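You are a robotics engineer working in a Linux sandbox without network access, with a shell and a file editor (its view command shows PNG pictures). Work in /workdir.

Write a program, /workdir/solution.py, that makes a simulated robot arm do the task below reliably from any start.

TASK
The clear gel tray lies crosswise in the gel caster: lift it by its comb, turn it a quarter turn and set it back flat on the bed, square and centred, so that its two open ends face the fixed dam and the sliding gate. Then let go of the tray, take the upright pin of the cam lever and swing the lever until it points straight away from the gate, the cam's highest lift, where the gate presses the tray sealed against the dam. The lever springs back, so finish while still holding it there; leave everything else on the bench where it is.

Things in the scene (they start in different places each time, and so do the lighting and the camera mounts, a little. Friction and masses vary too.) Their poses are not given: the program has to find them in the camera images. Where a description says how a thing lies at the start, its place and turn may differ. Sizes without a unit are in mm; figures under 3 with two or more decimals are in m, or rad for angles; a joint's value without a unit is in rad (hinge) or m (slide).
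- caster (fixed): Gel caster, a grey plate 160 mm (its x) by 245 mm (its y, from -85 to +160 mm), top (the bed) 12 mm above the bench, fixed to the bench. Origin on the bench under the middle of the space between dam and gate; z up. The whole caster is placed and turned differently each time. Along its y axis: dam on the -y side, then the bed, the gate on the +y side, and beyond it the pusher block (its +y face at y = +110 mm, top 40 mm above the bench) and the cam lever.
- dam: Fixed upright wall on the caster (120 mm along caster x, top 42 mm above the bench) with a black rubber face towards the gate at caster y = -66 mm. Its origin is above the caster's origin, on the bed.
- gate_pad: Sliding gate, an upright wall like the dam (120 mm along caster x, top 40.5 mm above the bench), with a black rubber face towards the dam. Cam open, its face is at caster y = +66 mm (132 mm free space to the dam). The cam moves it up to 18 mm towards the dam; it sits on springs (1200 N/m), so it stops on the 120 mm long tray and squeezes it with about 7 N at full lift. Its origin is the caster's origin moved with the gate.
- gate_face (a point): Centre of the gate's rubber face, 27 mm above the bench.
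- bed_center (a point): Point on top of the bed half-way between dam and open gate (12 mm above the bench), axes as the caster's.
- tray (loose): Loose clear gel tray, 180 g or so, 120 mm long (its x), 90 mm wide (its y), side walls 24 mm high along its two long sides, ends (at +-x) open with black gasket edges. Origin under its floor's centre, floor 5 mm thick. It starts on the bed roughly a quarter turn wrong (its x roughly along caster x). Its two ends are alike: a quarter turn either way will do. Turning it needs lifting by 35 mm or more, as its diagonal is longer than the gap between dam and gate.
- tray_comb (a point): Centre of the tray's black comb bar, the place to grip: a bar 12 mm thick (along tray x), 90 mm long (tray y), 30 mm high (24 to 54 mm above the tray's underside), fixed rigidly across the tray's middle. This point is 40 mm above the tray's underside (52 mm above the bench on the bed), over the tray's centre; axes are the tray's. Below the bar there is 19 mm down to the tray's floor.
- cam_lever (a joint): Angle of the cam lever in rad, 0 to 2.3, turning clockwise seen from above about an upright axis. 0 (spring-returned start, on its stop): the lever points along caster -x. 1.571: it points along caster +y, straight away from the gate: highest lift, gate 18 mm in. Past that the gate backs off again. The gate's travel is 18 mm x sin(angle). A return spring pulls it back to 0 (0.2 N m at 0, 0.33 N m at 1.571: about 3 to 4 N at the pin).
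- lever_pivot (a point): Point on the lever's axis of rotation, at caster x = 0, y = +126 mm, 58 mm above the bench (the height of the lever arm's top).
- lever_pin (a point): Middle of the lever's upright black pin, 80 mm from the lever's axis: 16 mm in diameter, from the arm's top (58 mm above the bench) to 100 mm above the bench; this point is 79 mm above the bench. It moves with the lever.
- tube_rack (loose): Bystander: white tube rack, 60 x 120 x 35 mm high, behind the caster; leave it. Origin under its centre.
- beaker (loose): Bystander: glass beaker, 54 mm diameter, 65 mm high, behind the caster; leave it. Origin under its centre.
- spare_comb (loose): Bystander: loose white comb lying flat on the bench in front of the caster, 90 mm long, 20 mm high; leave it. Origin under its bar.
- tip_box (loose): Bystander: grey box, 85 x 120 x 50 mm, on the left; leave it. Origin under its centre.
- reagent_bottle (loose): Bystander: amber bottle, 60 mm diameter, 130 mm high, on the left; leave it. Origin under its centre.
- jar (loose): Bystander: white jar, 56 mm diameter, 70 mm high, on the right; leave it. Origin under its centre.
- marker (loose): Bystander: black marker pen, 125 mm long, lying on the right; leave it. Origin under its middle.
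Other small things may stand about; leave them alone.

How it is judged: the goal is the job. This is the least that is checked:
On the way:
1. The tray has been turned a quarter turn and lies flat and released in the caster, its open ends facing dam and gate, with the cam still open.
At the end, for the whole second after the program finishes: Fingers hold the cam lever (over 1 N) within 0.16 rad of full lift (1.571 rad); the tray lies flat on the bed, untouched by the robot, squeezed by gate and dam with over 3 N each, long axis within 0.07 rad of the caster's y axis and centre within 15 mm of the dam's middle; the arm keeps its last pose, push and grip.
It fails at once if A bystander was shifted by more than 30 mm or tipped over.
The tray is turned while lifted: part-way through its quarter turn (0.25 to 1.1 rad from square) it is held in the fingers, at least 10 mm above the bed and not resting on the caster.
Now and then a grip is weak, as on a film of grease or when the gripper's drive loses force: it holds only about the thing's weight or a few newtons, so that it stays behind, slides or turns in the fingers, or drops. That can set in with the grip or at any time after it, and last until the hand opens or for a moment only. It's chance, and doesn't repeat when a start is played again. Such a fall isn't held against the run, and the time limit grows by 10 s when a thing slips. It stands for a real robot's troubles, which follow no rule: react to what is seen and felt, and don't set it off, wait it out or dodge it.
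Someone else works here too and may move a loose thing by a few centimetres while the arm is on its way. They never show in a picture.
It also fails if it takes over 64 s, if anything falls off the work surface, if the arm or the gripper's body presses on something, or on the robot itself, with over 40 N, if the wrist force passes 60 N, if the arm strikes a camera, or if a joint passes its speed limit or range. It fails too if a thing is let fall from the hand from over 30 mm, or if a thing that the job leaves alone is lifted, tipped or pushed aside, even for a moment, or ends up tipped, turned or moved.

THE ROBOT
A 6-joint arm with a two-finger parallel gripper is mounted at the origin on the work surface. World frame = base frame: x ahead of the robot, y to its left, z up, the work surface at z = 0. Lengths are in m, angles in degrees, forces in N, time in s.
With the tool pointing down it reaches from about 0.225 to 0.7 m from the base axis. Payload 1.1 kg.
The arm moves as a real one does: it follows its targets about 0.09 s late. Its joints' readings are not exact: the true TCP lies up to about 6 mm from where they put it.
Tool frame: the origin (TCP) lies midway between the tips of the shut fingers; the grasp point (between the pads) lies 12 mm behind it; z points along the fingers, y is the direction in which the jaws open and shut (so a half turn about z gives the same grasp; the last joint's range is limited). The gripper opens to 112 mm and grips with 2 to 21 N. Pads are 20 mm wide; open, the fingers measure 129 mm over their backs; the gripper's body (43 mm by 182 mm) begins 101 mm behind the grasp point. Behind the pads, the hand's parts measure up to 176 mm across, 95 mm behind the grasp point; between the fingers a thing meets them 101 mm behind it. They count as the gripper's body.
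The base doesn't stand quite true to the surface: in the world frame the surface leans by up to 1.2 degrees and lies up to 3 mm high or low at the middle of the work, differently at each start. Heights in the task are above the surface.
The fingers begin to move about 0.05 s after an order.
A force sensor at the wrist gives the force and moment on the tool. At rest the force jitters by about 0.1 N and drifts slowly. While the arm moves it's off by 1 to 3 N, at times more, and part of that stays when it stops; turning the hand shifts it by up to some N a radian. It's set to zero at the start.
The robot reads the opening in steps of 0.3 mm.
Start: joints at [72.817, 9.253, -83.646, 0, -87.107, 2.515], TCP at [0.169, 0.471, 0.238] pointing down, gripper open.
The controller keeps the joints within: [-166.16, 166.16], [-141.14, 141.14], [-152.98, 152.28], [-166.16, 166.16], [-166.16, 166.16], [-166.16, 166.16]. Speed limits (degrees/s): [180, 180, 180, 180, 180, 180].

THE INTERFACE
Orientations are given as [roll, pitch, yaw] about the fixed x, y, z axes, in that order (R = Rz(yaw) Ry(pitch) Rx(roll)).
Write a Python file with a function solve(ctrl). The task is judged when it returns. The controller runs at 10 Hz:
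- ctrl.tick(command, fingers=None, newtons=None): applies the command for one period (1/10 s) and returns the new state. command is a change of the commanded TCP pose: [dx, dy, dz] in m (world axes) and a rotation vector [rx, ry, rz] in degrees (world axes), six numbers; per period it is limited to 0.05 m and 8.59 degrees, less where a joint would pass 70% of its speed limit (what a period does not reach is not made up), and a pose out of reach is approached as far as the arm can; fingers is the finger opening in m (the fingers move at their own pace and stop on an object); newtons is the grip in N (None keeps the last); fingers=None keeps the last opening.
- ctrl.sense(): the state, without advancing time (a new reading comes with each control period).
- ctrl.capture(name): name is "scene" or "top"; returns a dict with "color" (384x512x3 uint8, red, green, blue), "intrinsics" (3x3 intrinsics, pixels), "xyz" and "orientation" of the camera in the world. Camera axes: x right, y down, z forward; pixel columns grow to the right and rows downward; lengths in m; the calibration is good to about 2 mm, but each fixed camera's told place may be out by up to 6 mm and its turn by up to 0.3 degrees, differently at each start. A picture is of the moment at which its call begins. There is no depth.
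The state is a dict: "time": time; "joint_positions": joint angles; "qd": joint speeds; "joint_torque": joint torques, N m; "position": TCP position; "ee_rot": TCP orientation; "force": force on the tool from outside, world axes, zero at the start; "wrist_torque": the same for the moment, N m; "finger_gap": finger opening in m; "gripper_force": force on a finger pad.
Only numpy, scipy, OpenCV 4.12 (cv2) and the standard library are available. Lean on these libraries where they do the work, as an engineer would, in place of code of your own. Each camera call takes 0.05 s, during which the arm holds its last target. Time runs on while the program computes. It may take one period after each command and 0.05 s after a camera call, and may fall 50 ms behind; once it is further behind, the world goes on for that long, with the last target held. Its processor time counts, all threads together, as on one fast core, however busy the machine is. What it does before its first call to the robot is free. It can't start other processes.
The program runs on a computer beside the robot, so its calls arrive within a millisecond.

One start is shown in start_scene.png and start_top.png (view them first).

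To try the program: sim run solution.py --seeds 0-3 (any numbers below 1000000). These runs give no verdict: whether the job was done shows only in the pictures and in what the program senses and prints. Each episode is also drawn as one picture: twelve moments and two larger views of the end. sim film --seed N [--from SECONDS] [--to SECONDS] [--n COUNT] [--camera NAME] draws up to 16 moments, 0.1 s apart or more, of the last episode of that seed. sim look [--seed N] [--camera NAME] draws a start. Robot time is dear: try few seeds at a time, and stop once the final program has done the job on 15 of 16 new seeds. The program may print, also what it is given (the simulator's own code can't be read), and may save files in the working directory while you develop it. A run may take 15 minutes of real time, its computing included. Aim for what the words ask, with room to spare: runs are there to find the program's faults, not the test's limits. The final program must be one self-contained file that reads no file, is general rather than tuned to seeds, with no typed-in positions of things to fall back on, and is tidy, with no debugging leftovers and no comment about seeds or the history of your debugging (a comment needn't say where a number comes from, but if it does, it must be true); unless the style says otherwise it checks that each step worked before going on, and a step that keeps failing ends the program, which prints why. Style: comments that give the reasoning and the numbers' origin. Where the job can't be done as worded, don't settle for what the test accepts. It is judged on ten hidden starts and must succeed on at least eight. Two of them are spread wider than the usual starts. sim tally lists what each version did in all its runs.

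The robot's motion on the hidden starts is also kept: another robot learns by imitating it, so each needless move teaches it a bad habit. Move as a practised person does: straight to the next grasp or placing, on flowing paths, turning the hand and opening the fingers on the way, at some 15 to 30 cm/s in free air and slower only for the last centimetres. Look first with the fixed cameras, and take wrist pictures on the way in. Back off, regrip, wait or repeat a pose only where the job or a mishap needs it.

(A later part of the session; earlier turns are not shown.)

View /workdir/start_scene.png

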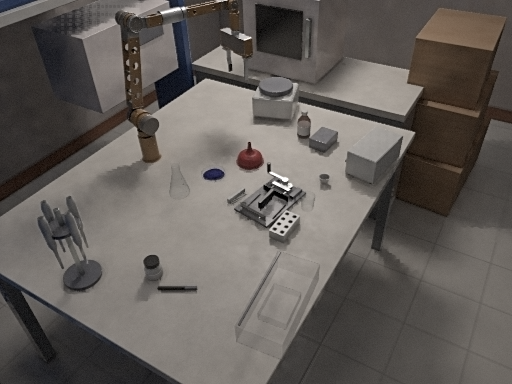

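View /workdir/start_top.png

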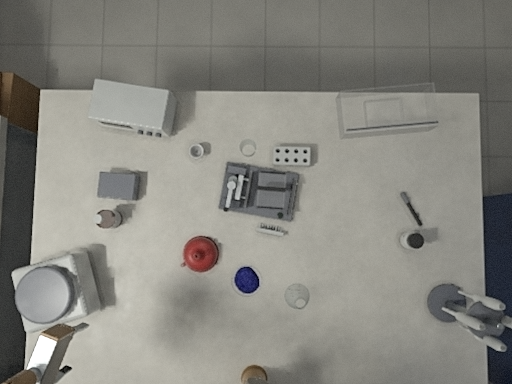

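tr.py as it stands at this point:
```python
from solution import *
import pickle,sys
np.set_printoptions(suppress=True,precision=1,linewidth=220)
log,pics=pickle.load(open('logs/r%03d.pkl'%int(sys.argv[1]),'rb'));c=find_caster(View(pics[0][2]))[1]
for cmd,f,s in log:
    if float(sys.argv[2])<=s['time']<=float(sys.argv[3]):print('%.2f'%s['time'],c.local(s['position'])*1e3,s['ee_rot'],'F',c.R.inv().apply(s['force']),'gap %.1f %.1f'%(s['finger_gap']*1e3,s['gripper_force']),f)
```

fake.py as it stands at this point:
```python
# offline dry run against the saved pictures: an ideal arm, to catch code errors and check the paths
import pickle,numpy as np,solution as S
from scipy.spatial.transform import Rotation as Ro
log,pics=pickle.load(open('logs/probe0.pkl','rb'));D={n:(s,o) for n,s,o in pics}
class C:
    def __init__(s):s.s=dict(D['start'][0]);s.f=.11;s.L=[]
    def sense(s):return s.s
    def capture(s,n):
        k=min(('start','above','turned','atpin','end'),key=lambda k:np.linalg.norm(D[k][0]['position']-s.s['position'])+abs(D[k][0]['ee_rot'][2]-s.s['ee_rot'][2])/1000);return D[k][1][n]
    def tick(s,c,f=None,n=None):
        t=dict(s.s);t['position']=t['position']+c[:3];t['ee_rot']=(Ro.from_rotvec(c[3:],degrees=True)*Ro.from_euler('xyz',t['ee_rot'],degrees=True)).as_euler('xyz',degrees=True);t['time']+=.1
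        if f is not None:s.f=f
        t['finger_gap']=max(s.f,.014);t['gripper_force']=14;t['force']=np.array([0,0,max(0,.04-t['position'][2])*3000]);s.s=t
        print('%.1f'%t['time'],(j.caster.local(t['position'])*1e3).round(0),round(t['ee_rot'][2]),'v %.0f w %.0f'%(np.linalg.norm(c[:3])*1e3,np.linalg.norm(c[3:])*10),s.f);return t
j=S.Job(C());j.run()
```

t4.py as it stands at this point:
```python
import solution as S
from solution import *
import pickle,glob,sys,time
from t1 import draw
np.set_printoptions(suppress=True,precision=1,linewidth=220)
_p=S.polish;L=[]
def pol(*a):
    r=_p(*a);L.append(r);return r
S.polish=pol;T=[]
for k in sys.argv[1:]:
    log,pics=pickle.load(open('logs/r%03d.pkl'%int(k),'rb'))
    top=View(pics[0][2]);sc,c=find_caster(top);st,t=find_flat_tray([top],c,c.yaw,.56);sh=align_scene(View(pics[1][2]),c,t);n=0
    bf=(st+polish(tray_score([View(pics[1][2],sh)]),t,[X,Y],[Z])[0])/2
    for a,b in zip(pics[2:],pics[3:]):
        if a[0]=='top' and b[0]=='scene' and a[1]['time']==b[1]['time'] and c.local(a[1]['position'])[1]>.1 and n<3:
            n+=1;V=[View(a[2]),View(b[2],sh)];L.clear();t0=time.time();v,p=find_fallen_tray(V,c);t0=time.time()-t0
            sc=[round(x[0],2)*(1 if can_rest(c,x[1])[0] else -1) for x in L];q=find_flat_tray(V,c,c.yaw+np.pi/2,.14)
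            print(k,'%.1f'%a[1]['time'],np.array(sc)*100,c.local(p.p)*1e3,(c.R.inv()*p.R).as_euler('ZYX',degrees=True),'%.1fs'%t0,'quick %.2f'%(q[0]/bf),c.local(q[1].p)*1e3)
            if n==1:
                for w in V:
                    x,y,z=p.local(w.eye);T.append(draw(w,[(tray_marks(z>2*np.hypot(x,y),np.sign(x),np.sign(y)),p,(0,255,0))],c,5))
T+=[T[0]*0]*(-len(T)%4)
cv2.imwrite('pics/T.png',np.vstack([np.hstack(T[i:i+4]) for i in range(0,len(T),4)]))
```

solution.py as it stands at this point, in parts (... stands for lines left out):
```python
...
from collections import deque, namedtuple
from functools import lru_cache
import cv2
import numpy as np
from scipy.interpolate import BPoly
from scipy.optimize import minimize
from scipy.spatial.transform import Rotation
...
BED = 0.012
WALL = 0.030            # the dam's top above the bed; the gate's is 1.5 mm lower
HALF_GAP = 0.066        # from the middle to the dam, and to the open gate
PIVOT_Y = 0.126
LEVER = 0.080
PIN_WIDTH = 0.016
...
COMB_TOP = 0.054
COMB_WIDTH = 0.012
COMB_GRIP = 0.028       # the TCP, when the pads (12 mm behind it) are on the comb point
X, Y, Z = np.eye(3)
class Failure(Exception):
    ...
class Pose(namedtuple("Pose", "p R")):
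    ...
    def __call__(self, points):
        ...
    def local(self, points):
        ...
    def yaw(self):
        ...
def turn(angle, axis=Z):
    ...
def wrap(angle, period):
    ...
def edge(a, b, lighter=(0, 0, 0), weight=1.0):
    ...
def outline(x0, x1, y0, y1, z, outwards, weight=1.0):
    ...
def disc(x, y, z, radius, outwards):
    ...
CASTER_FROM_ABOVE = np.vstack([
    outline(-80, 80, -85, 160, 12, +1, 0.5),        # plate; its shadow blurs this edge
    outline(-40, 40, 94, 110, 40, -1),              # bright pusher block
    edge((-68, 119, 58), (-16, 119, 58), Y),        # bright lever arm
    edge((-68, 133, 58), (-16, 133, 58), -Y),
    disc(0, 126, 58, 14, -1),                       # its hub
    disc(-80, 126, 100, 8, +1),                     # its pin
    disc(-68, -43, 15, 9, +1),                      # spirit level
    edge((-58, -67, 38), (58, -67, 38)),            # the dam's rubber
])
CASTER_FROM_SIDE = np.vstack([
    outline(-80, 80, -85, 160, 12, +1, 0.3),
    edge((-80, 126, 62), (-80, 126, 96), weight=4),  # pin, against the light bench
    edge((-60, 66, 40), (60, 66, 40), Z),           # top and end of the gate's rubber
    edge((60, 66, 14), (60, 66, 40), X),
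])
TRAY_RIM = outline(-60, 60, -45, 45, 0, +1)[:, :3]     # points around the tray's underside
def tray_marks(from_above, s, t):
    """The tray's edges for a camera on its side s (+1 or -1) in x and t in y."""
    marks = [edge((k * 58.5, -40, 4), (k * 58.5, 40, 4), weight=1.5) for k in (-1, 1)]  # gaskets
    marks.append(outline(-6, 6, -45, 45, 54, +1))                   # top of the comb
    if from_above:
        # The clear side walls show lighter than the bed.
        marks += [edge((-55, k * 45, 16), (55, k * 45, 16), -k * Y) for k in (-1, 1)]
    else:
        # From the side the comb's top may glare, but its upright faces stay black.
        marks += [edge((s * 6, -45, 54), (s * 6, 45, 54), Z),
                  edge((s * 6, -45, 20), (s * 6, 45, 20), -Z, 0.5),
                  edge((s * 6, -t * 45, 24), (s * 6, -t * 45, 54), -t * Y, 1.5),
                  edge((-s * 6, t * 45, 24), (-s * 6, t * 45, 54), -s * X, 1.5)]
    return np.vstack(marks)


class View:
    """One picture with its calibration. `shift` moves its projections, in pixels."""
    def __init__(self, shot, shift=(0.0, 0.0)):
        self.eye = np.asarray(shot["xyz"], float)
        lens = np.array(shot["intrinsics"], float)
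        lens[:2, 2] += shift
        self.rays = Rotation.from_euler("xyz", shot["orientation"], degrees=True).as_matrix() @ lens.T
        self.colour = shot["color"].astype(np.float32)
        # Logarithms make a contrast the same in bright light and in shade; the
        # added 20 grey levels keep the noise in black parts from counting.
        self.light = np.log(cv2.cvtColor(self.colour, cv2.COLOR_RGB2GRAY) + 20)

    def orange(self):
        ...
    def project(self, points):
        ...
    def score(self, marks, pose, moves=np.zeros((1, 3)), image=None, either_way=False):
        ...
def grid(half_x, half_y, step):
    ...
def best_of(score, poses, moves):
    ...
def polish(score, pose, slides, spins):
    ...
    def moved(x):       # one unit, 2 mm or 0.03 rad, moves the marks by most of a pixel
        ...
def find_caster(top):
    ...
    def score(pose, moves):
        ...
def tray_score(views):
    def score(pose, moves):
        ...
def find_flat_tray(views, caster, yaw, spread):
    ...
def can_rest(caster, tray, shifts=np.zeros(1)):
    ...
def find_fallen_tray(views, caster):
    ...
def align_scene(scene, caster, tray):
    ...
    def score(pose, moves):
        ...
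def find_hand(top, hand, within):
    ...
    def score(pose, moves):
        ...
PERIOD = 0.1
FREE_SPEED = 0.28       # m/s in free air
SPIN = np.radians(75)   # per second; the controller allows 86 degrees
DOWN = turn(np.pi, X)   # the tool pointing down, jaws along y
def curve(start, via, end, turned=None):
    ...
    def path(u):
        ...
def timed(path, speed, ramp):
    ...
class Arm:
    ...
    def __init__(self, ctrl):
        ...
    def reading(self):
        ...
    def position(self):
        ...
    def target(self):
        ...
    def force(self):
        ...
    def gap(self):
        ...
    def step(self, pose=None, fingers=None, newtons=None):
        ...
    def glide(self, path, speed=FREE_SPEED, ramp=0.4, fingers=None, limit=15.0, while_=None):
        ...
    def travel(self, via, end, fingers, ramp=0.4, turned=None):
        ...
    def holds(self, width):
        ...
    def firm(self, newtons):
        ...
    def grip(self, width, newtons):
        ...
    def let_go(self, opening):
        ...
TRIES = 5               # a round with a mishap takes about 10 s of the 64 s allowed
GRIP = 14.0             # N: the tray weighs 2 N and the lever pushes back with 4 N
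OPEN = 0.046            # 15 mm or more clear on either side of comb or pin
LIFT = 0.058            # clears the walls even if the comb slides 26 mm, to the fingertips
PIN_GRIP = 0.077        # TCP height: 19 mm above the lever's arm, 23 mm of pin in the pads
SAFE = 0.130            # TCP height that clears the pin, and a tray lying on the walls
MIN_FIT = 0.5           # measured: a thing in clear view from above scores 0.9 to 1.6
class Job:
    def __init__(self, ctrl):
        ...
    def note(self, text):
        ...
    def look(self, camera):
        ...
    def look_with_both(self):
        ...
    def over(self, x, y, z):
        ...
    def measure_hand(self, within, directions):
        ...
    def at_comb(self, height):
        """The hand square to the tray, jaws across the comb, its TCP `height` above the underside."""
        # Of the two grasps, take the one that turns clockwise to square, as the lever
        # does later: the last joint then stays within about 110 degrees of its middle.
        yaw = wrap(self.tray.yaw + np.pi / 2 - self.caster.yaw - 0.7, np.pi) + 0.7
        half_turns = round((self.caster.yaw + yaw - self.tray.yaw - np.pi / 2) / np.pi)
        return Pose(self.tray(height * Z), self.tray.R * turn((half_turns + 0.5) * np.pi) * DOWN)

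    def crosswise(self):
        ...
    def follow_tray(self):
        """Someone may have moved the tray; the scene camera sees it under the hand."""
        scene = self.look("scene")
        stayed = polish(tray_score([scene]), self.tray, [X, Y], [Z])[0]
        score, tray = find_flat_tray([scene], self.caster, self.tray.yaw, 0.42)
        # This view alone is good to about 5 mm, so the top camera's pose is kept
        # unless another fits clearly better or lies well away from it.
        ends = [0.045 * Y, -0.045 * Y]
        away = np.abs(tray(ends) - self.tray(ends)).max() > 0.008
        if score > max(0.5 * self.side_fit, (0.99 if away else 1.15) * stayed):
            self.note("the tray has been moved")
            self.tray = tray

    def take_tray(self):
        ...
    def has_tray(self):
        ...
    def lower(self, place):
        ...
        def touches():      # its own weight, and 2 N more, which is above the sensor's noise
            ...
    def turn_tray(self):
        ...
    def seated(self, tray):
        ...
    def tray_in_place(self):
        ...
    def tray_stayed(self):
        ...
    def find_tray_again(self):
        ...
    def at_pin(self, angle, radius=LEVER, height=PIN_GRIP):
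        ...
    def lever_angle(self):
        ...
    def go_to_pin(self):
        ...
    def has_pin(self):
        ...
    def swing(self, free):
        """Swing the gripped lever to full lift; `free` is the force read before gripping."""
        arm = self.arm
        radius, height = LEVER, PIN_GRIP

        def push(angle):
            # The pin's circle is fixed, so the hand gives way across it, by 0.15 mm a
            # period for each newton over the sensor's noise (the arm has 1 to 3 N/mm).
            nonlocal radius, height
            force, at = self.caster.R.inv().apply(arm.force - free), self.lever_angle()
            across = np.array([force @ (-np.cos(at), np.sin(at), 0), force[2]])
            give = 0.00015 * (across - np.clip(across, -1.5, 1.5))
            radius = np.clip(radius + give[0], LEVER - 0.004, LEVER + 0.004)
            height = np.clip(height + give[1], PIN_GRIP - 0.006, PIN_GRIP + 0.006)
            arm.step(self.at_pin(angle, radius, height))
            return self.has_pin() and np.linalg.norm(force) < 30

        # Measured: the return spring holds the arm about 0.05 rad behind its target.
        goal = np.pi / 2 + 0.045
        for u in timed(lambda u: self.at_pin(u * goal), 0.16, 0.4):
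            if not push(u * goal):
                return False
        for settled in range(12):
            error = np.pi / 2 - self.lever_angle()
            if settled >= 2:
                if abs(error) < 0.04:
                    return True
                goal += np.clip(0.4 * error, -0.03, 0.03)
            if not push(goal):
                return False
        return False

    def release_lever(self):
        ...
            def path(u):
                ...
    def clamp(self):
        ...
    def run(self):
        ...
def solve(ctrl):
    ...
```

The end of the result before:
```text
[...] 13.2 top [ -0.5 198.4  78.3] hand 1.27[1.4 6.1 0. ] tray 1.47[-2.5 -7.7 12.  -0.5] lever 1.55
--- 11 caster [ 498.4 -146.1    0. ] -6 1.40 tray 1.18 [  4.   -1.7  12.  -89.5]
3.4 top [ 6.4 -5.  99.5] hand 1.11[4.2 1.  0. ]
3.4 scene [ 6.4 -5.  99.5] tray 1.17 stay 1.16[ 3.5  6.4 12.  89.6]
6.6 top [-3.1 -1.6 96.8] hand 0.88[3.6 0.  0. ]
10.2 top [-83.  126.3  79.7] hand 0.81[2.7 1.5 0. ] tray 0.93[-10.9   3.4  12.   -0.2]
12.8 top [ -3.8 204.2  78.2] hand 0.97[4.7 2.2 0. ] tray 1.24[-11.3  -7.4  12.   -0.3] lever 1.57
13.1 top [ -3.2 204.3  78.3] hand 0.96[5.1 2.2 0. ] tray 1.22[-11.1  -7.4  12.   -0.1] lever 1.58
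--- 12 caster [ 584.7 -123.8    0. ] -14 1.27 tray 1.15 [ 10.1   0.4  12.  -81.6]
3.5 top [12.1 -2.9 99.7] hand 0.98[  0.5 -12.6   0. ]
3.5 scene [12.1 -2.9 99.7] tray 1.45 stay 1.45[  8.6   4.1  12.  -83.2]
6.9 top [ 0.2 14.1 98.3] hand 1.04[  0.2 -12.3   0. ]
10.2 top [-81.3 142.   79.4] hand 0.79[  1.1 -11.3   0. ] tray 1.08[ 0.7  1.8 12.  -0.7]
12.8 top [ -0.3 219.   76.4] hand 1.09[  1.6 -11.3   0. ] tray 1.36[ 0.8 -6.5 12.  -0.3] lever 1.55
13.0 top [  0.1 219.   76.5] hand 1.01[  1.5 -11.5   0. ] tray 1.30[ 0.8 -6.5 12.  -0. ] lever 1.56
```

```bash
cd /workdir; cat > t6.py <<'E'
from solution import *
import pickle,glob
np.set_printoptions(suppress=True,precision=1,linewidth=220)
CM=outline(-6,6,-45,45,54,1)
for k in range(1,13):
    log,pics=pickle.load(open('logs/r%03d.pkl'%k,'rb'))
    top=View(pics[0][2]);c=find_caster(top)[1];t=find_flat_tray([top],c,c.yaw,.56)[1];sh=align_scene(View(pics[1][2]),c,t)
    a=polish(tray_score([View(pics[1][2],sh)]),t,[X,Y],[Z])[1];b=find_flat_tray([View(pics[3][2],sh)],c,t.yaw,.42)[1];a2=find_flat_tray([View(pics[1][2],sh)],c,t.yaw,.42)[1]
    out=[]
    tops=[(s,o) for n,s,o in pics if n=='top']
    pin=[x for x in tops if abs(c.local(x[0]['position'])[1]-.126)<.025][-1]
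    for s,o in (pin,tops[-1]):
        v=View(o);p=find_flat_tray([v],c,c.yaw+np.pi/2,.14)[1];p=polish(lambda p,m:v.score(CM,p,m),p,[c.R.apply(Y)],[Z])[1];out.append(c.local(p.p)[1]*1e3)
    s,o=[x for x in tops if abs(c.local(x[0]['position'])[1])<.03][-1]
    h=Pose(s['position'],Rotation.from_euler('xyz',s['ee_rot'],degrees=True));bb=find_hand(View(o),h,.018)[1]
    L=[r for cm,f,r in log if r['time']>s['time'] and r['finger_gap']<.0125];L=[r for r in L if r['time']<s['time']+2][-4]
    print(k,c.p[:2]*1e3,'first',c.R.inv().apply(a.p-t.p)[:2]*1e3,'diff',c.R.inv().apply(b.p-a.p)[:2]*1e3,c.R.inv().apply(b.p-a2.p)[:2]*1e3,'%.1f'%np.degrees(b.yaw-a2.yaw),'| placed,clamped',np.array(out),'hand y %.1f'%(c.local(L['position']+bb)[1]*1e3))
E
python3 t6.py; python3 tr.py 12 7.6 13
```

```text
1 [690.9 -73.7] first [-0.8  0.9] diff [ 0.2 -0.9] [ 0.1 -0.8] -0.5 | placed,clamped [-2.7 -2.8] hand y -1.4
2 [ 585.6 -126.3] first [0.1 1.9] diff [0.4 2.2] [ 0.  -0.6] -0.6 | placed,clamped [-2.  -6.4] hand y -0.6
3 [691.5 -85.8] first [-0.8  0.2] diff [0.4 4.4] [0.4 4.4] -1.1 | placed,clamped [-1.2 -6.4] hand y -1.3
4 [ 552.4 -106.8] first [-2.2  4.5] diff [ 0.5 -1.5] [ 0.7 -1.6] -0.1 | placed,clamped [ 2.1 -5.7] hand y 0.2
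5 [549.1  -7.4] first [0.4 0.8] diff [0.8 3.2] [0.7 3.3] -0.7 | placed,clamped [ 0.8 -5.8] hand y -0.3
6 [ 624.4 -120.6] first [-0.6 -0.2] diff [-0.1 -0.4] [-0.1 -0.1] 0.5 | placed,clamped [-0.1 -5.7] hand y -10.5
7 [517.7   0.4] first [-1.   2.5] diff [-0.   0.3] [0.  0.4] -0.2 | placed,clamped [ 1.6 -6. ] hand y 1.1
8 [498.4 -39.1] first [-0.5 -0.1] diff [-0. -1.] [ 0. -1.] -0.3 | placed,clamped [-0.3 -6.6] hand y 1.1
9 [ 536.7 -149.6] first [-0.7  1.5] diff [0.3 4.2] [0.3 3.8] -1.7 | placed,clamped [ 2.1 -5.1] hand y -0.3
10 [ 686.1 -112.8] first [-0.2  0.1] diff [-0.1  5.3] [0.4 2.4] -1.6 | placed,clamped [ 3.2 -5.6] hand y 0.2
11 [ 498.4 -146.1] first [-0.7  0.9] diff [0.2 7.2] [0.1 3.9] -2.3 | placed,clamped [ 2.6 -6. ] hand y -0.0
12 [ 584.7 -123.8] first [-1.5  3. ] diff [0.  0.6] [-0.   0.5] -0.6 | placed,clamped [ 1.5 -5.6] hand y 1.2
7.67 [-2.6 13.6 67.5] [179.8  -0.1 -14.5] F [-0.6 -0.6 -1.8] gap 12.0 14.0 None
7.77 [-2.6 13.6 61.1] [179.8  -0.1 -14.5] F [ 0.1 -0.4 -1.8] gap 12.0 14.0 None
7.87 [-2.7 13.6 55. ] [179.8  -0.  -14.5] F [-0.  -0.7 -1.4] gap 12.0 14.0 None
7.97 [-2.8 13.5 49.6] [179.8  -0.  -14.5] F [-0.1  0.5 -1.7] gap 12.0 14.0 None
8.07 [-2.9 13.5 46.2] [179.8  -0.  -14.5] F [-1.   0.7  0.8] gap 12.0 14.0 None
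8.17 [-1.6 13.7 46. ] [179.8  -0.2 -14.5] F [-1.2  0.   2.4] gap 12.0 14.0 None
8.27 [-1.  13.7 45.9] [179.8  -0.3 -14.5] F [-1.5  0.3  4.1] gap 12.0 14.0 None
8.37 [-0.4 13.8 44.8] [179.8  -0.4 -14.5] F [ 0.2 -0.3 -0.2] gap 14.9 0.0 0.046
8.47 [-1.5 13.6 44.8] [179.8  -0.3 -14.5] F [ 0.2 -0.1  0.4] gap 26.3 0.0 0.046
8.57 [-4.1 13.2 44.8] [179.8   0.2 -14.5] F [-0.6 -0.2  0.5] gap 39.6 0.0 0.046
8.67 [-4.1 13.2 44.9] [179.8   0.2 -14.5] F [0.1 0.2 0.3] gap 45.2 0.0 0.046
8.77 [-5.3 13.2 48. ] [179.8   0.4 -14.5] F [ 0.8  0.  -1.3] gap 45.8 0.0 0.046
8.87 [-6.6 13.9 60.4] [179.8   0.5 -14.6] F [-0.4 -1.1 -1.2] gap 46.1 0.0 0.046
8.97 [-6.8 18.5 77.9] [179.8   0.  -14.7] F [0.2 0.4 1.1] gap 46.1 0.0 0.046
9.07 [-11.2  27.4  96.1] [179.8  -0.2 -14.7] F [-0.9 -1.3  1.8] gap 46.1 0.0 0.046
9.17 [-18.8  40.  111.8] [179.8  -0.1 -14.6] F [-1.8  0.1  0.2] gap 46.1 0.0 0.046
9.27 [-27.1  55.  124.8] [179.9  -0.2 -14.6] F [ 0.1 -0.5 -0.3] gap 46.1 0.0 0.046
9.37 [-37.1  71.2 132.8] [179.9  -0.2 -14.5] F [-0.   0.4 -0.7] gap 46.1 0.0 0.046
9.47 [-47.7  88.  138.2] [179.9  -0.1 -14.5] F [0.6 0.  2.5] gap 46.1 0.0 0.046
9.57 [-58.5 105.3 140.4] [179.9  -0.1 -14.5] F [ 1.3  0.4 -0.6] gap 46.1 0.0 0.046
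9.67 [-68.6 122.8 137.1] [179.9  -0.2 -14.4] F [ 0.9 -1.2  0.3] gap 46.1 0.0 0.046
9.77 [-76.7 137.6 125.3] [180.   -0.3 -13.9] F [-1.2  1.2 -0.5] gap 46.1 0.0 0.046
9.87 [-80.3 142.3 109.2] [180.   -0.3 -13.8] F [-0.7  0.1 -0. ] gap 46.1 0.0 0.046
9.97 [-81.4 143.   94.2] [180.   -0.2 -13.9] F [-1.1  0.6  0.2] gap 46.1 0.0 0.046
10.07 [-81.5 142.6  84.1] [179.9  -0.1 -14. ] F [-1.3 -0.3  0.2] gap 46.1 0.0 0.046
10.17 [-81.3 142.   79.4] [179.9  -0.1 -14.2] F [-0.5  0.1 -0.8] gap 46.1 0.0 0.046
10.37 [-80.5 140.3  77.8] [179.9  -0.1 -14.4] F [-0.3  0.3  0.3] gap 43.2 0.0 0.0
10.47 [-80.4 139.8  77.5] [179.9  -0.1 -14.5] F [-0.3 -0.1  0.4] gap 31.5 0.0 0.0
10.57 [-80.4 139.4  77.2] [179.8  -0.1 -14.5] F [-0.3 -0.1  0.3] gap 18.2 0.0 0.0
10.67 [-80.5 138.6  77.1] [179.8  -0.  -14.5] F [-0.8 -0.7  1.4] gap 15.6 14.0 0.0
10.77 [-80.5 138.5  77.2] [179.8  -0.  -14.6] F [-1.2 -0.5  1.6] gap 15.6 14.0 None
10.87 [-80.5 138.7  77.1] [179.8  -0.  -15.3] F [-1.2  0.   3.1] gap 15.6 14.0 None
10.97 [-80.3 141.1  77.1] [179.8  -0.  -17.8] F [-1.3 -0.2  4. ] gap 15.6 14.0 None
11.07 [-79.9 146.4  77.1] [179.7   0.  -22.4] F [-1.5 -1.1  3.5] gap 15.6 14.0 None
11.17 [-78.8 153.9  77.1] [179.7   0.1 -28.2] F [-1.6 -0.8  1.5] gap 15.6 14.0 None
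11.27 [-76.8 162.2  77. ] [179.6   0.1 -34.2] F [-2.2  0.7  1.9] gap 15.6 14.0 None
11.37 [-73.8 170.4  77. ] [179.5   0.1 -40.4] F [-1.5 -1.1  1.8] gap 15.6 14.0 None
11.47 [-70.  178.1  76.9] [179.5   0.1 -46.5] F [-0.8 -0.1  3. ] gap 15.6 14.0 None
11.57 [-65.4 185.4  76.9] [179.5   0.1 -52.7] F [-1.5  0.6  2.1] gap 15.6 14.0 None
11.67 [-60.  192.1  76.9] [179.4   0.  -58.8] F [-3.9  0.  -0.4] gap 15.6 14.0 None
11.77 [-54.  198.2  76.8] [179.4   0.  -64.9] F [-2.1 -0.4  1.1] gap 15.6 14.0 None
11.87 [-47.4 203.6  76.7] [179.3  -0.  -71.1] F [-3.6 -0.6  1.5] gap 15.6 14.0 None
11.97 [-40.2 208.3  76.7] [179.3  -0.  -77.2] F [-2.6  1.   2. ] gap 15.6 14.0 None
12.07 [-32.6 212.2  76.6] [179.3  -0.1 -83.4] F [-2.7  0.9  1.5] gap 15.6 14.0 None
12.17 [-24.6 215.2  76.5] [179.3  -0.2 -89.5] F [-3.3 -0.   3.4] gap 15.6 14.0 None
12.27 [-16.5 217.3  76.5] [179.3  -0.2 -95.5] F [-2.8 -0.8  1.3] gap 15.6 14.0 None
12.37 [ -9.1 218.5  76.4] [ 179.3   -0.3 -100.9] F [-2.5  0.5 -0.7] gap 15.6 14.0 None
12.47 [ -3.8 218.9  76.4] [ 179.3   -0.3 -104.7] F [-2.9  1.   0.1] gap 15.6 14.0 None
12.57 [ -1.4 219.   76.4] [ 179.3   -0.3 -106.4] F [-2.   0.5 -0.7] gap 15.6 14.0 None
12.67 [ -0.6 219.   76.4] [ 179.3   -0.3 -106.9] F [-2.7  0.7 -2.1] gap 15.6 14.0 None
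12.77 [ -0.3 219.   76.4] [ 179.3   -0.3 -107. ] F [-2.8  0.3 -3.3] gap 15.6 14.0 None
12.97 [  0.1 219.   76.5] [ 179.3   -0.2 -107.1] F [-3.3  0.  -5.9] gap 15.6 14.0 None
```

```bash
cd /workdir; python3 tr.py 12 0 7.6 | awk '{print}' | sed -n '33,60p'; cat > t7.py <<'E'
import solution as S
from solution import *
import pickle,glob
np.set_printoptions(suppress=True,precision=1,linewidth=220)
D=[]
for k in range(1,13):
    log,pics=pickle.load(open('logs/r%03d.pkl'%k,'rb'))
    top=View(pics[0][2]);c=find_caster(top)[1];t=find_flat_tray([top],c,c.yaw,.56)[1];D.append((c,t,pics))
base=S.tray_marks
def mk(w,ge,dy,notop):
    @lru_cache
    def f(ab,s,t):
        if ab:return base(ab,s,t)
        m=[edge((k*58.5,-40,4),(k*58.5,40,4),weight=1.5) for k in(-1,1)]
        m+=[edge((-s*6,-45,54),(-s*6,45,54),-s*X),edge((-6,-t*45,54),(6,-t*45,54),-t*Y)] if notop else [outline(-6,6,-45,45,54,1)]
        m+=[edge((s*6,-45,54),(s*6,45,54),Z),edge((s*6,-45,20),(s*6,45,20),-Z,.5),edge((s*6,-t*45,24),(s*6,-t*45,54),-t*Y,w),edge((-s*6+dy*s,t*(45-dy),24),(-s*6+dy*s,t*(45-dy),54),-s*X,w)]
        if ge:m+=[edge((k*58.5,j*43,4),(k*58.5,j*51,4),weight=-ge) for k in(-1,1) for j in(-1,1)]
        return np.vstack(m)
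    return f
for cfg in[(1.5,0,0,0),(1.5,0,0,1),(3,0,0,1),(1.5,0,1,1),(3,0,1,1),(3,0,1.5,1),(1.5,2,0,1),(3,2,1,1),(3,4,1,1)]:
    S.tray_marks=mk(*cfg);E=[]
    for c,t,pics in D:
        sh=align_scene(View(pics[1][2]),c,t)
        E.append([c.R.inv().apply(find_flat_tray([View(pics[i][2],sh)],c,t.yaw,.42)[1].p-t.p)[1]*1e3 for i in(1,3)])
    E=np.array(E);print(cfg,E.mean(0),E.std(0),E[:,1])
E
python3 t7.py
```

```text
3.52 [12.1 -2.9 99.7] [179.8  -0.   83.6] F [0.8 0.6 0.1] gap 46.1 0.0 0.046
3.72 [12.  -1.7 98.8] [179.9  -0.   83.8] F [-0.2 -0.3  0.3] gap 46.1 0.0 None
3.82 [11.9 -0.3 98.4] [179.9  -0.   83.9] F [0.2 0.4 0.5] gap 46.1 0.0 None
3.92 [12.8  3.6 97.1] [179.8  -0.   83.9] F [-0.   0.6  0.8] gap 46.1 0.0 None
4.02 [12.8  9.2 91.6] [179.7  -0.   84. ] F [0.4 0.5 0.8] gap 46.1 0.0 None
4.12 [12.  14.5 81.5] [179.8  -0.1  84.2] F [0.3 2.3 0.4] gap 46.1 0.0 None
4.22 [11.6 14.3 70.6] [179.9  -0.1  84.2] F [0.4 0.9 1.1] gap 46.1 0.0 None
4.32 [11.5 13.  60.2] [179.9  -0.1  84. ] F [0.7 0.7 0.7] gap 46.1 0.0 None
4.42 [11.4 11.4 50.8] [179.9  -0.1  83.8] F [0.6 0.4 0.2] gap 46.1 0.0 None
4.52 [11.3 11.4 44.5] [179.9  -0.1  83.8] F [ 0.8  0.2 -0.4] gap 46.1 0.0 None
4.62 [11.5 11.4 42. ] [179.9  -0.1  83.8] F [ 0.  -0.  -0.6] gap 46.1 0.0 None
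4.72 [11.9 11.2 41.9] [179.8  -0.1  83.8] F [ 0.3 -0.3 -0.2] gap 43.2 0.0 0.0
4.82 [11.9 11.2 41.9] [179.8  -0.   83.8] F [0.1 0.1 0.2] gap 31.5 0.0 0.0
4.92 [11.9 11.1 41.8] [179.8  -0.   83.8] F [0.3 0.  0.2] gap 18.2 0.0 0.0
5.02 [11.8 11.1 41.8] [179.8  -0.   83.8] F [-0.3 -0.2  1. ] gap 12.0 14.0 0.0
5.12 [11.8 11.2 41.9] [179.9  -0.   83.8] F [ 0.  -0.3  0.9] gap 12.0 13.9 None
5.22 [11.7 11.2 42. ] [179.9  -0.   83.9] F [ 0.7 -0.6 -0.3] gap 12.0 13.9 None
5.32 [ 7.  11.3 47. ] [-179.3   -0.1   83.7] F [-0.5 -0.1 -2.7] gap 12.0 13.9 None
5.42 [ 8.6 11.7 62.5] [-179.6   -0.1   82.8] F [-1.4 -0.2 -1.6] gap 12.0 13.9 None
5.52 [12.1 12.3 78.2] [179.7  -0.   79.3] F [ 0.5  0.6 -1.8] gap 12.0 14.0 None
5.62 [10.3 12.5 86.9] [179.9  -0.1  73.8] F [ 0.1 -0.3 -0.5] gap 12.0 14.0 None
5.72 [ 8.1 12.5 90.7] [-179.9   -0.    67.1] F [ 0.5 -0.1 -1.3] gap 12.0 14.0 None
5.82 [ 7.4 12.7 92.9] [-179.9    0.    60. ] F [ 0.2 -0.  -0.9] gap 12.0 14.0 None
5.92 [ 7.2 12.9 94.8] [-180.     0.    52.7] F [ 1.2  1.3 -1.9] gap 12.0 14.0 None
6.02 [ 7.2 13.1 96.4] [179.9  -0.   45.5] F [ 0.7 -0.2 -0.5] gap 12.0 14.0 None
6.12 [ 7.  13.2 97.6] [179.8  -0.1  38.2] F [-0.1 -1.1 -0.3] gap 12.0 14.0 None
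6.22 [ 6.1 13.4 97.9] [179.9  -0.1  30.9] F [ 0.3  0.7 -1. ] gap 12.0 14.0 None
6.32 [ 5.1 13.5 98. ] [179.9  -0.1  23.6] F [-0.4  0.8  0.4] gap 12.0 14.0 None
(1.5, 0, 0, 0) [2.1 3.3] [1.8 2.6] [-0.   4.1  4.6  3.   4.1 -0.5  2.8 -1.1  5.7  5.4  8.1  3.6]
(1.5, 0, 0, 1) [1.7 3.5] [1.9 3.5] [ 0.1  4.2  4.5  3.4  3.7 -1.1  2.6 -0.8  2.9 12.   7.5  2.4]
(3, 0, 0, 1) [1.8 3.9] [1.8 3.5] [ 0.2  6.   6.1  3.4  3.7 -0.6  2.1 -0.9  3.7 12.1  6.9  3.6]
(1.5, 0, 1, 1) [1.2 1.6] [2.  1.7] [-0.9  4.3  0.3  2.3  0.8 -0.1  2.4 -1.   2.5  3.6  3.4  2. ]
(3, 0, 1, 1) [1.4 0.8] [1.9 4.7] [-2.4  3.9  0.7 -8.5  2.7 -0.8  2.  -1.   3.1 12.2 -1.9 -1. ]
(3, 0, 1.5, 1) [0.8 0. ] [2.1 4.9] [-4.   4.  -0.7 -9.6  1.1 -1.   1.3 -1.3  2.6 11.8 -2.3 -1.3]
(1.5, 2, 0, 1) [2.7 4.4] [2.  3.4] [ 3.6  4.6  5.3  5.1  5.   0.5  0.7 -0.5  6.2 11.7  8.9  1.2]
(3, 2, 1, 1) [1.5 1.8] [2.  5.2] [ -0.6   4.    1.5 -10.7   1.2   0.9   0.1  -0.3   3.2  12.6   7.3   2.7]
(3, 4, 1, 1) [1.3 3.1] [2.2 6.5] [  8.9   4.4   4.3 -11.9   1.8   0.3  -0.7  -0.6   4.   16.4   7.8   2.5]
```

```bash
cd /workdir; cat > t8.py <<'E'
import pickle,numpy as np,sys
np.set_printoptions(suppress=True,precision=1,linewidth=220)
for k in map(int,sys.argv[1:]):
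    log,pics=pickle.load(open('logs/r%03d.pkl'%k,'rb'));L=log[-26:]
    print(k,'cmd z',np.cumsum([c[2] for c,f,s in L])*1e3);print('   act z',np.array([s['position'][2]-L[0][2]['position'][2] for c,f,s in L])*1e3);print('   Fz   ',np.array([s['force'][2] for c,f,s in L]))
E
python3 t8.py 4 7 9 10 11 12
```

```text
4 cmd z [0.  0.  0.  0.  0.  0.  0.  0.  0.2 0.4 0.5 0.7 0.9 1.2 1.3 1.5 1.8 1.8 2.2 2.6 2.7 2.8 2.9 3.  3.  3. ]
   act z [ 0.  -0.4 -0.7 -0.8 -0.7 -0.8 -0.8 -0.9 -1.  -1.1 -1.1 -1.2 -1.2 -1.3 -1.3 -1.3 -1.3 -1.2 -1.2 -1.  -1.  -0.9 -0.8 -0.8 -0.7 -0.7]
   Fz    [ 0.1  0.2  0.4  0.3  0.1 -0.1  0.4  2.1  2.1  1.9  2.3  1.8  2.6  1.6  2.3  3.   0.7  3.7  2.9  1.9  1.4  1.6  1.3  0.2 -0.5 -2.9]
7 cmd z [0.  0.  0.  0.  0.2 0.4 0.9 1.2 1.3 1.3 1.5 1.5 1.7 1.8 2.2 2.4 2.6 2.7 2.8 3.1 3.1 3.2 3.3 3.3 3.3 3.3]
   act z [ 0.  -0.4 -0.6 -0.6 -0.7 -0.7 -0.7 -0.7 -0.8 -0.8 -0.9 -0.9 -0.9 -0.8 -0.8 -0.7 -0.7 -0.7 -0.6 -0.6 -0.5 -0.4 -0.4 -0.3 -0.3 -0.2]
   Fz    [-0.  -0.1 -0.   2.   2.1  4.3  2.8  1.8  1.2  2.1  0.8  1.8  1.8  3.2  2.6  2.2  1.8  1.2  2.8  0.9  1.7  1.5  0.3 -0.8 -1.8 -3.8]
9 cmd z [ 0.   0.   0.   0.  -0.   0.  -0.   0.  -0.   0.2  0.2  0.4  0.5  0.8  1.3  1.4  1.5  1.7  1.9  2.1  2.5  2.9  3.   3.   3.   3. ]
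   act z [ 0.  -0.4 -0.7 -0.7 -0.7 -0.7 -0.8 -0.8 -0.9 -0.9 -0.9 -0.9 -0.9 -0.9 -0.8 -0.7 -0.7 -0.6 -0.5 -0.3 -0.2 -0.   0.   0.1  0.1  0.1]
   Fz    [ 0.2 -0.3  0.2  0.7  0.1 -0.6  0.7  0.9  2.6  1.   3.   2.   4.1  4.8  2.   2.3  3.   2.3  3.3  3.9  4.   2.4  1.8  0.8  0.7  0.9]
10 cmd z [ 0.   0.   0.   0.  -0.   0.  -0.   0.3  0.5  0.9  1.   1.   1.   1.   1.2  1.2  1.4  1.9  2.3  2.8  3.   3.3  3.4  3.5  3.6  3.6]
   act z [ 0.  -0.5 -0.7 -0.8 -0.8 -0.8 -0.9 -0.9 -0.9 -0.8 -0.8 -0.8 -0.8 -0.7 -0.6 -0.5 -0.5 -0.4 -0.3 -0.2 -0.1  0.   0.   0.1  0.1  0.1]
   Fz    [ 0.2 -0.3 -1.6 -0.3  0.5  0.1  2.4  2.3  2.6  1.2 -0.9  0.8  0.7  1.6  0.4  2.1  3.6  3.3  3.5  2.2  2.3  1.3  1.   1.2  0.1 -0.7]
11 cmd z [0.  0.  0.  0.  0.  0.  0.  0.5 0.9 1.  1.2 1.3 1.4 1.6 1.7 1.7 1.7 2.  2.4 2.6 2.8 2.9 3.1 3.3 3.3 3.3]
   act z [ 0.  -0.4 -0.6 -0.6 -0.6 -0.6 -0.6 -0.5 -0.5 -0.4 -0.2 -0.2 -0.1 -0.   0.   0.1  0.2  0.3  0.3  0.3  0.4  0.4  0.4  0.4  0.4  0.5]
   Fz    [ 0.1  0.2  0.2  0.1  1.1  1.4  5.   4.3  2.3  2.8  1.9  2.2  2.9  2.6  1.5  1.8  3.4  4.3  2.6  3.   2.4  3.   2.8  1.4  0.9 -0.3]
12 cmd z [0.  0.  0.  0.  0.1 0.2 0.6 1.1 1.5 1.7 1.8 2.  2.4 2.6 2.6 2.6 2.8 3.  3.1 3.5 3.6 3.6 3.6 3.6 3.6 3.6]
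   act z [ 0.  -0.3 -0.6 -0.6 -0.6 -0.6 -0.7 -0.7 -0.7 -0.7 -0.8 -0.8 -0.9 -0.9 -1.  -1.1 -1.1 -1.2 -1.2 -1.3 -1.4 -1.4 -1.4 -1.4 -1.3 -1.3]
   Fz    [ 0.3  0.4  0.3  1.4  1.6  3.1  4.   3.5  1.5  1.9  1.8  3.   2.1 -0.4  1.1  1.5  2.   1.5  3.4  1.3 -0.7  0.1 -0.7 -2.1 -3.3 -5.9]
```

```bash
cd /workdir; python3 - <<'E'
s=open('solution.py').read()
def rep(a,b):
    global s
    assert s.count(a)==1,a
    s=s.replace(a,b)
a=s.index("    marks.append(outline(-6, 6"); b=s.index("    return np.vstack(marks)")
s=s[:a]+'''    if from_above:
        # The comb's top is dark, and the clear side walls show lighter than the bed.
        marks.append(outline(-6, 6, -45, 45, 54, +1))
        marks += [edge((-55, k * 45, 16), (55, k * 45, 16), -k * Y) for k in (-1, 1)]
    else:
        # From the side the comb's top may glare, but its upright faces stay black. Its
        # near corner is drawn 1 mm in, as logarithms shift an edge towards its dark side.
        marks += [edge((-s * 6, -45, 54), (-s * 6, 45, 54), -s * X),
                  edge((-6, -t * 45, 54), (6, -t * 45, 54), -t * Y),
                  edge((s * 6, -45, 54), (s * 6, 45, 54), Z),
                  edge((s * 6, -45, 20), (s * 6, 45, 20), -Z, 0.5),
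                  edge((s * 6, -t * 45, 24), (s * 6, -t * 45, 54), -t * Y, 1.5),
                  edge((-s * 5, t * 44, 24), (-s * 5, t * 44, 54), -s * X, 1.5)]
'''+s[b:]
a=s.index("        stayed = polish("); b=s.index('            self.note("the tray has been moved")')
s=s[:a]+'''        stayed = polish(tray_score([scene]), self.tray, [X, Y], [Z])[0]
        score, tray = find_flat_tray([scene], self.caster, self.tray.yaw, 0.42)
        # Measured: this view is good to 2 mm across the comb and 0.05 rad, but only to
        # 5 mm or so along it. Within twice that, the top camera's pose is the better one.
        across, along, _ = np.abs(self.tray.local(tray.p))
        moved = across > 0.004 or along > 0.010 or abs(wrap(tray.yaw - self.tray.yaw, np.pi)) > 0.1
        if moved and score > max(0.5 * self.side_fit, 0.98 * stayed):
'''+s[b:]
rep('''        for settled in range(12):
''','''        # The servos go on working against any give that friction has held back, so the
        # hand is left at the radius and height it really has.
        x, y, height = self.caster.local(arm.position)
        radius = np.hypot(x, y - PIVOT_Y)
        for settled in range(12):
''')
rep('''        self.rays = Rotation.from_euler("xyz", shot["orientation"], degrees=True).as_matrix() @ lens.T
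''','''        axes = Rotation.from_euler("xyz", shot["orientation"], degrees=True).as_matrix()
        self.rays = axes @ lens.T
''')
rep('"""The hand square to the tray, jaws across the comb, its TCP `height` above the underside."""','"""The hand square to the tray, jaws across the comb, `height` above the underside."""')
open('solution.py','w').write(s)
E
python3 fake.py | tail -1; python3 t4.py 1 4 5 6 7 8; python3 t6.py | cut -c1-100;  OMP_NUM_THREADS=1 python3 t1.py 2>&1| head -12
```

```text
12.2 s: done: the tray is clamped and the lever is held
1 11.0 [ 79. -36. -69.  40. -72.  43.] [ 4.3 -4.4 12. ] [89.7  0.   0. ] 0.4s quick 0.71 [ 4.5 -4.4 12. ]
1 14.2 [ 80.  29. -70.  35. -70.  42.] [ 4.6 -4.4 12. ] [90.1  0.   0. ] 0.4s quick 0.72 [ 4.4 -4.6 12. ]
1 17.4 [ 79. -48. -71.  38. -72. -42.] [ 4.2 -3.7 12. ] [90.1  0.   0. ] 0.4s quick 0.71 [ 4.1 -3.9 12. ]
4 7.8 [ 41. 124. -82. -52.  71.  57.] [-3.3  0.9 42.3] [128.3   1.9  -0.9] 0.4s quick 0.29 [-18.5  17.5  12. ]
4 16.1 [ 95.  34. -90.  42. -76.  30.] [-0.1  1.7 12. ] [89.7  0.   0. ] 0.4s quick 0.67 [-0.2  1.7 12. ]
4 18.7 [105.  42. -89.  45. -90.  64.] [-0.4 -6.6 12. ] [87.7  0.   0. ] 0.4s quick 0.74 [-0.3 -6.6 12. ]
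5 7.8 [ 92.  33. -76.  44. -87. -45.] [13.5 -3.8 12. ] [87.6  0.   0. ] 0.4s quick 0.74 [13.3 -4.2 12. ]
5 15.7 [ 88.  39. -81.  49.  86.  50.] [ 1.8  0.7 12. ] [89.1  0.   0. ] 0.4s quick 0.72 [ 2.1  0.9 12. ]
5 18.3 [110. -40. -79. -53.  65.  44.] [ 3.  -6.1 12. ] [90.2  0.   0. ] 0.4s quick 0.89 [ 2.9 -6.1 12. ]
6 11.9 [ 74. -74. -63. -36. -51.  42.] [10.2 -1.2 12. ] [88.2  0.   0. ] 0.4s quick 0.66 [10.  -1.3 12. ]
6 17.6 [ 84. -78.  64.  29. -50.  46.] [11.9 -7.1 12. ] [90.8  0.   0. ] 0.4s quick 0.75 [11.5 -7.1 12. ]
6 20.8 [ 71. -71. -64.  29. -54.  43.] [12.  -6.4 12. ] [89.9  0.   0. ] 0.4s quick 0.64 [11.8 -6.  12. ]
7 8.9 [ 23. -56.  75.  27. 116. -51.] [-0.2 18.8 29.3] [ 98.5 -12.7  -2.2] 0.4s quick 0.59 [-0.8 18.2 12. ]
7 9.8 [ 22. -53.  74.  23. 117.  44.] [ 0.  18.8 29.4] [ 98.5 -12.7  -1.5] 0.4s quick 0.58 [-0.8 18.2 12. ]
7 17.2 [ 82.  31. -74.  45.  47. -33.] [ 0.   1.5 12. ] [89.5  0.   0. ] 0.4s quick 0.71 [ 0.1  1.5 12. ]
8 8.9 [ 35.  43.  96.  84. -78.  43.] [ -1.3 -19.8  28.4] [98.3 14.9  2. ] 0.3s quick 0.40 [ -0.5 -19.3  12. ]
8 9.8 [ 36.  46.  92.  85. -83.  41.] [ -1.7 -20.1  29. ] [98.5 15.   2.6] 0.4s quick 0.36 [ -1.7 -19.6  12. ]
8 13.9 [ 38. -45.  92.  82. -58. -42.] [ -0.7 -20.3  28.1] [97.1 15.4  2.8] 0.4s quick 0.38 [ -0.4 -20.   12. ]
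1 [690.9 -73.7] first [-0.4 -1.7] diff [0.5 0.7] [0.4 0.8] -1.0 | placed,clamped [-2.7 -2.8] hand y 
2 [ 585.6 -126.3] first [0.1 2.1] diff [0.3 2.2] [-0.  -0.2] 0.2 | placed,clamped [-2.  -6.4] hand y
3 [691.5 -85.8] first [-0.8 -0.6] diff [0.1 0.9] [0.2 0.9] 0.2 | placed,clamped [-1.2 -6.4] hand y -
4 [ 552.4 -106.8] first [-2.   3.9] diff [ 0.5 -1.6] [ 0.4 -1.6] -0.0 | placed,clamped [ 2.1 -5.7] h
5 [549.1  -7.4] first [0.4 1. ] diff [ 0.3 -0.2] [ 0.1 -0. ] -0.1 | placed,clamped [ 0.8 -5.8] hand 
6 [ 624.4 -120.6] first [-0.7 -0.6] diff [0.1 0.5] [-0.   0.9] -1.1 | placed,clamped [-0.1 -5.7] han
7 [517.7   0.4] first [-0.8  1.2] diff [-0.3  1.2] [-0.3  1.2] 1.0 | placed,clamped [ 1.6 -6. ] hand
8 [498.4 -39.1] first [-0.8 -1.2] diff [0.2 0.3] [0.  0.4] -0.2 | placed,clamped [-0.3 -6.6] hand y 
9 [ 536.7 -149.6] first [-0.8  1.4] diff [0.6 1. ] [0.6 1.2] -1.0 | placed,clamped [ 2.1 -5.1] hand 
10 [ 686.1 -112.8] first [-0.5  1.3] diff [0.5 2.3] [0.4 2.3] -1.1 | placed,clamped [ 3.2 -5.6] hand
11 [ 498.4 -146.1] first [-0.7  1.3] diff [0.2 2.1] [ 0.2 -0.4] -0.8 | placed,clamped [ 2.6 -6. ] ha
12 [ 584.7 -123.8] first [-1.5  2.7] diff [ 0.2 -0.7] [ 0.3 -0.5] -1.0 | placed,clamped [ 1.5 -5.6] 
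d/g00.pkl 1.43 1.48 1.41 1.43 [ 566.4 -138.8] [ 6.5  3.3 12.   4. ] [-1.5 -2.9] [ 0.3 -3.9  0.   0.8] [-0.  -0.2  0.  -0.1] [ 48.1  29.5  18.2 396.9]
d/g01.pkl 1.43 1.41 1.39 1.38 [671.3 -35.7] [-4.6 -0.3 12.  -2. ] [0.6 2.6] [-0.9 -0.9  0.   0.5] [-0.3 -0.2  0.   0.1] [ 45.7  28.1  16.1 396. ]
d/g02.pkl 1.48 1.49 1.71 1.58 [691.5 -85.8] [-11.8  -0.7  12.   -9.6] [-0.9  1.5] [-0.7 -0.3  0.   2.6] [-0.1  0.2  0.   0.6] [ 45.5  28.5  16.  419.4]
d/g03.pkl 1.31 1.45 1.61 1.50 [ 585.6 -126.3] [-9.5 -1.5 12.  -7.1] [-0.   1.4] [0.4 4.2 0.  0.4] [0.1 0.7 0.  0.4] [ 43.4  27.5  15.7 418.3]
d/g04.pkl 1.48 1.53 1.25 1.37 [600.1 -78.3] [ 2.1  1.7 12.  -9.2] [-1.  -1.2] [-0.5  3.2  0.   0.6] [ 0.2  0.7  0.  -0.1] [ 48.1  28.8  16.3 419.3]
d/g05.pkl 1.63 1.35 1.11 1.22 [ 597.9 -206.5] [ 1.1 -2.  12.  -7.4] [-0.4 -1.3] [-0.7 -0.6  0.   1. ] [-0.3 -0.1  0.   0.5] [ 46.   26.9  16.  449.3]
d/g06.pkl 1.51 1.38 1.22 1.29 [627.9  54.2] [ 7.4 -1.4 12.  -2.9] [1.7 2.7] [-0.4  2.1  0.   0. ] [-0.2  0.1  0.   0. ] [ 47.9  27.2  14.5 494. ]
d/g07.pkl 1.52 1.11 1.10 1.10 [690.9 -73.7] [-3.5  2.8 12.   5.9] [ 0.7 -1.3] [-0.2 -2.3  0.   1.4] [-0.3 -0.4  0.   0.5] [ 44.6  26.6  16.1 431.2]
d/g08.pkl 1.37 1.05 1.26 1.15 [671.9 -58.9] [11.7  0.7 12.  -4. ] [ 0.7 -0.5] [-0.4 -0.1  0.   1. ] [-0.1  0.2  0.   0.3] [ 42.9  25.8  16.  388. ]
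d/g09.pkl 1.33 1.53 1.56 1.53 [ 657.4 -133.5] [ 4.5  2.6 12.   8. ] [-1.8 -1.3] [-0.8 -0.1  0.   0. ] [-0.4 -0.2  0.   0. ] [ 48.2  28.1  19.  440.5]
d/g10.pkl 1.35 1.34 1.37 1.35 [ 626.7 -185.9] [-6.6  5.  12.  -1.7] [2.  0.1] [-0.4  1.4  0.  -0.2] [-0.1  0.4  0.   0.3] [ 50.2  27.4  17.5 470.8]
d/g11.pkl 1.53 1.44 1.44 1.43 [ 511.  -136.7] [-9.9  2.  12.  -8.3] [-0.9  1.7] [-0.8  0.4  0.   0.4] [-0.3 -0.1  0.   0.3] [ 41.6  25.2  15.6 468. ]
```

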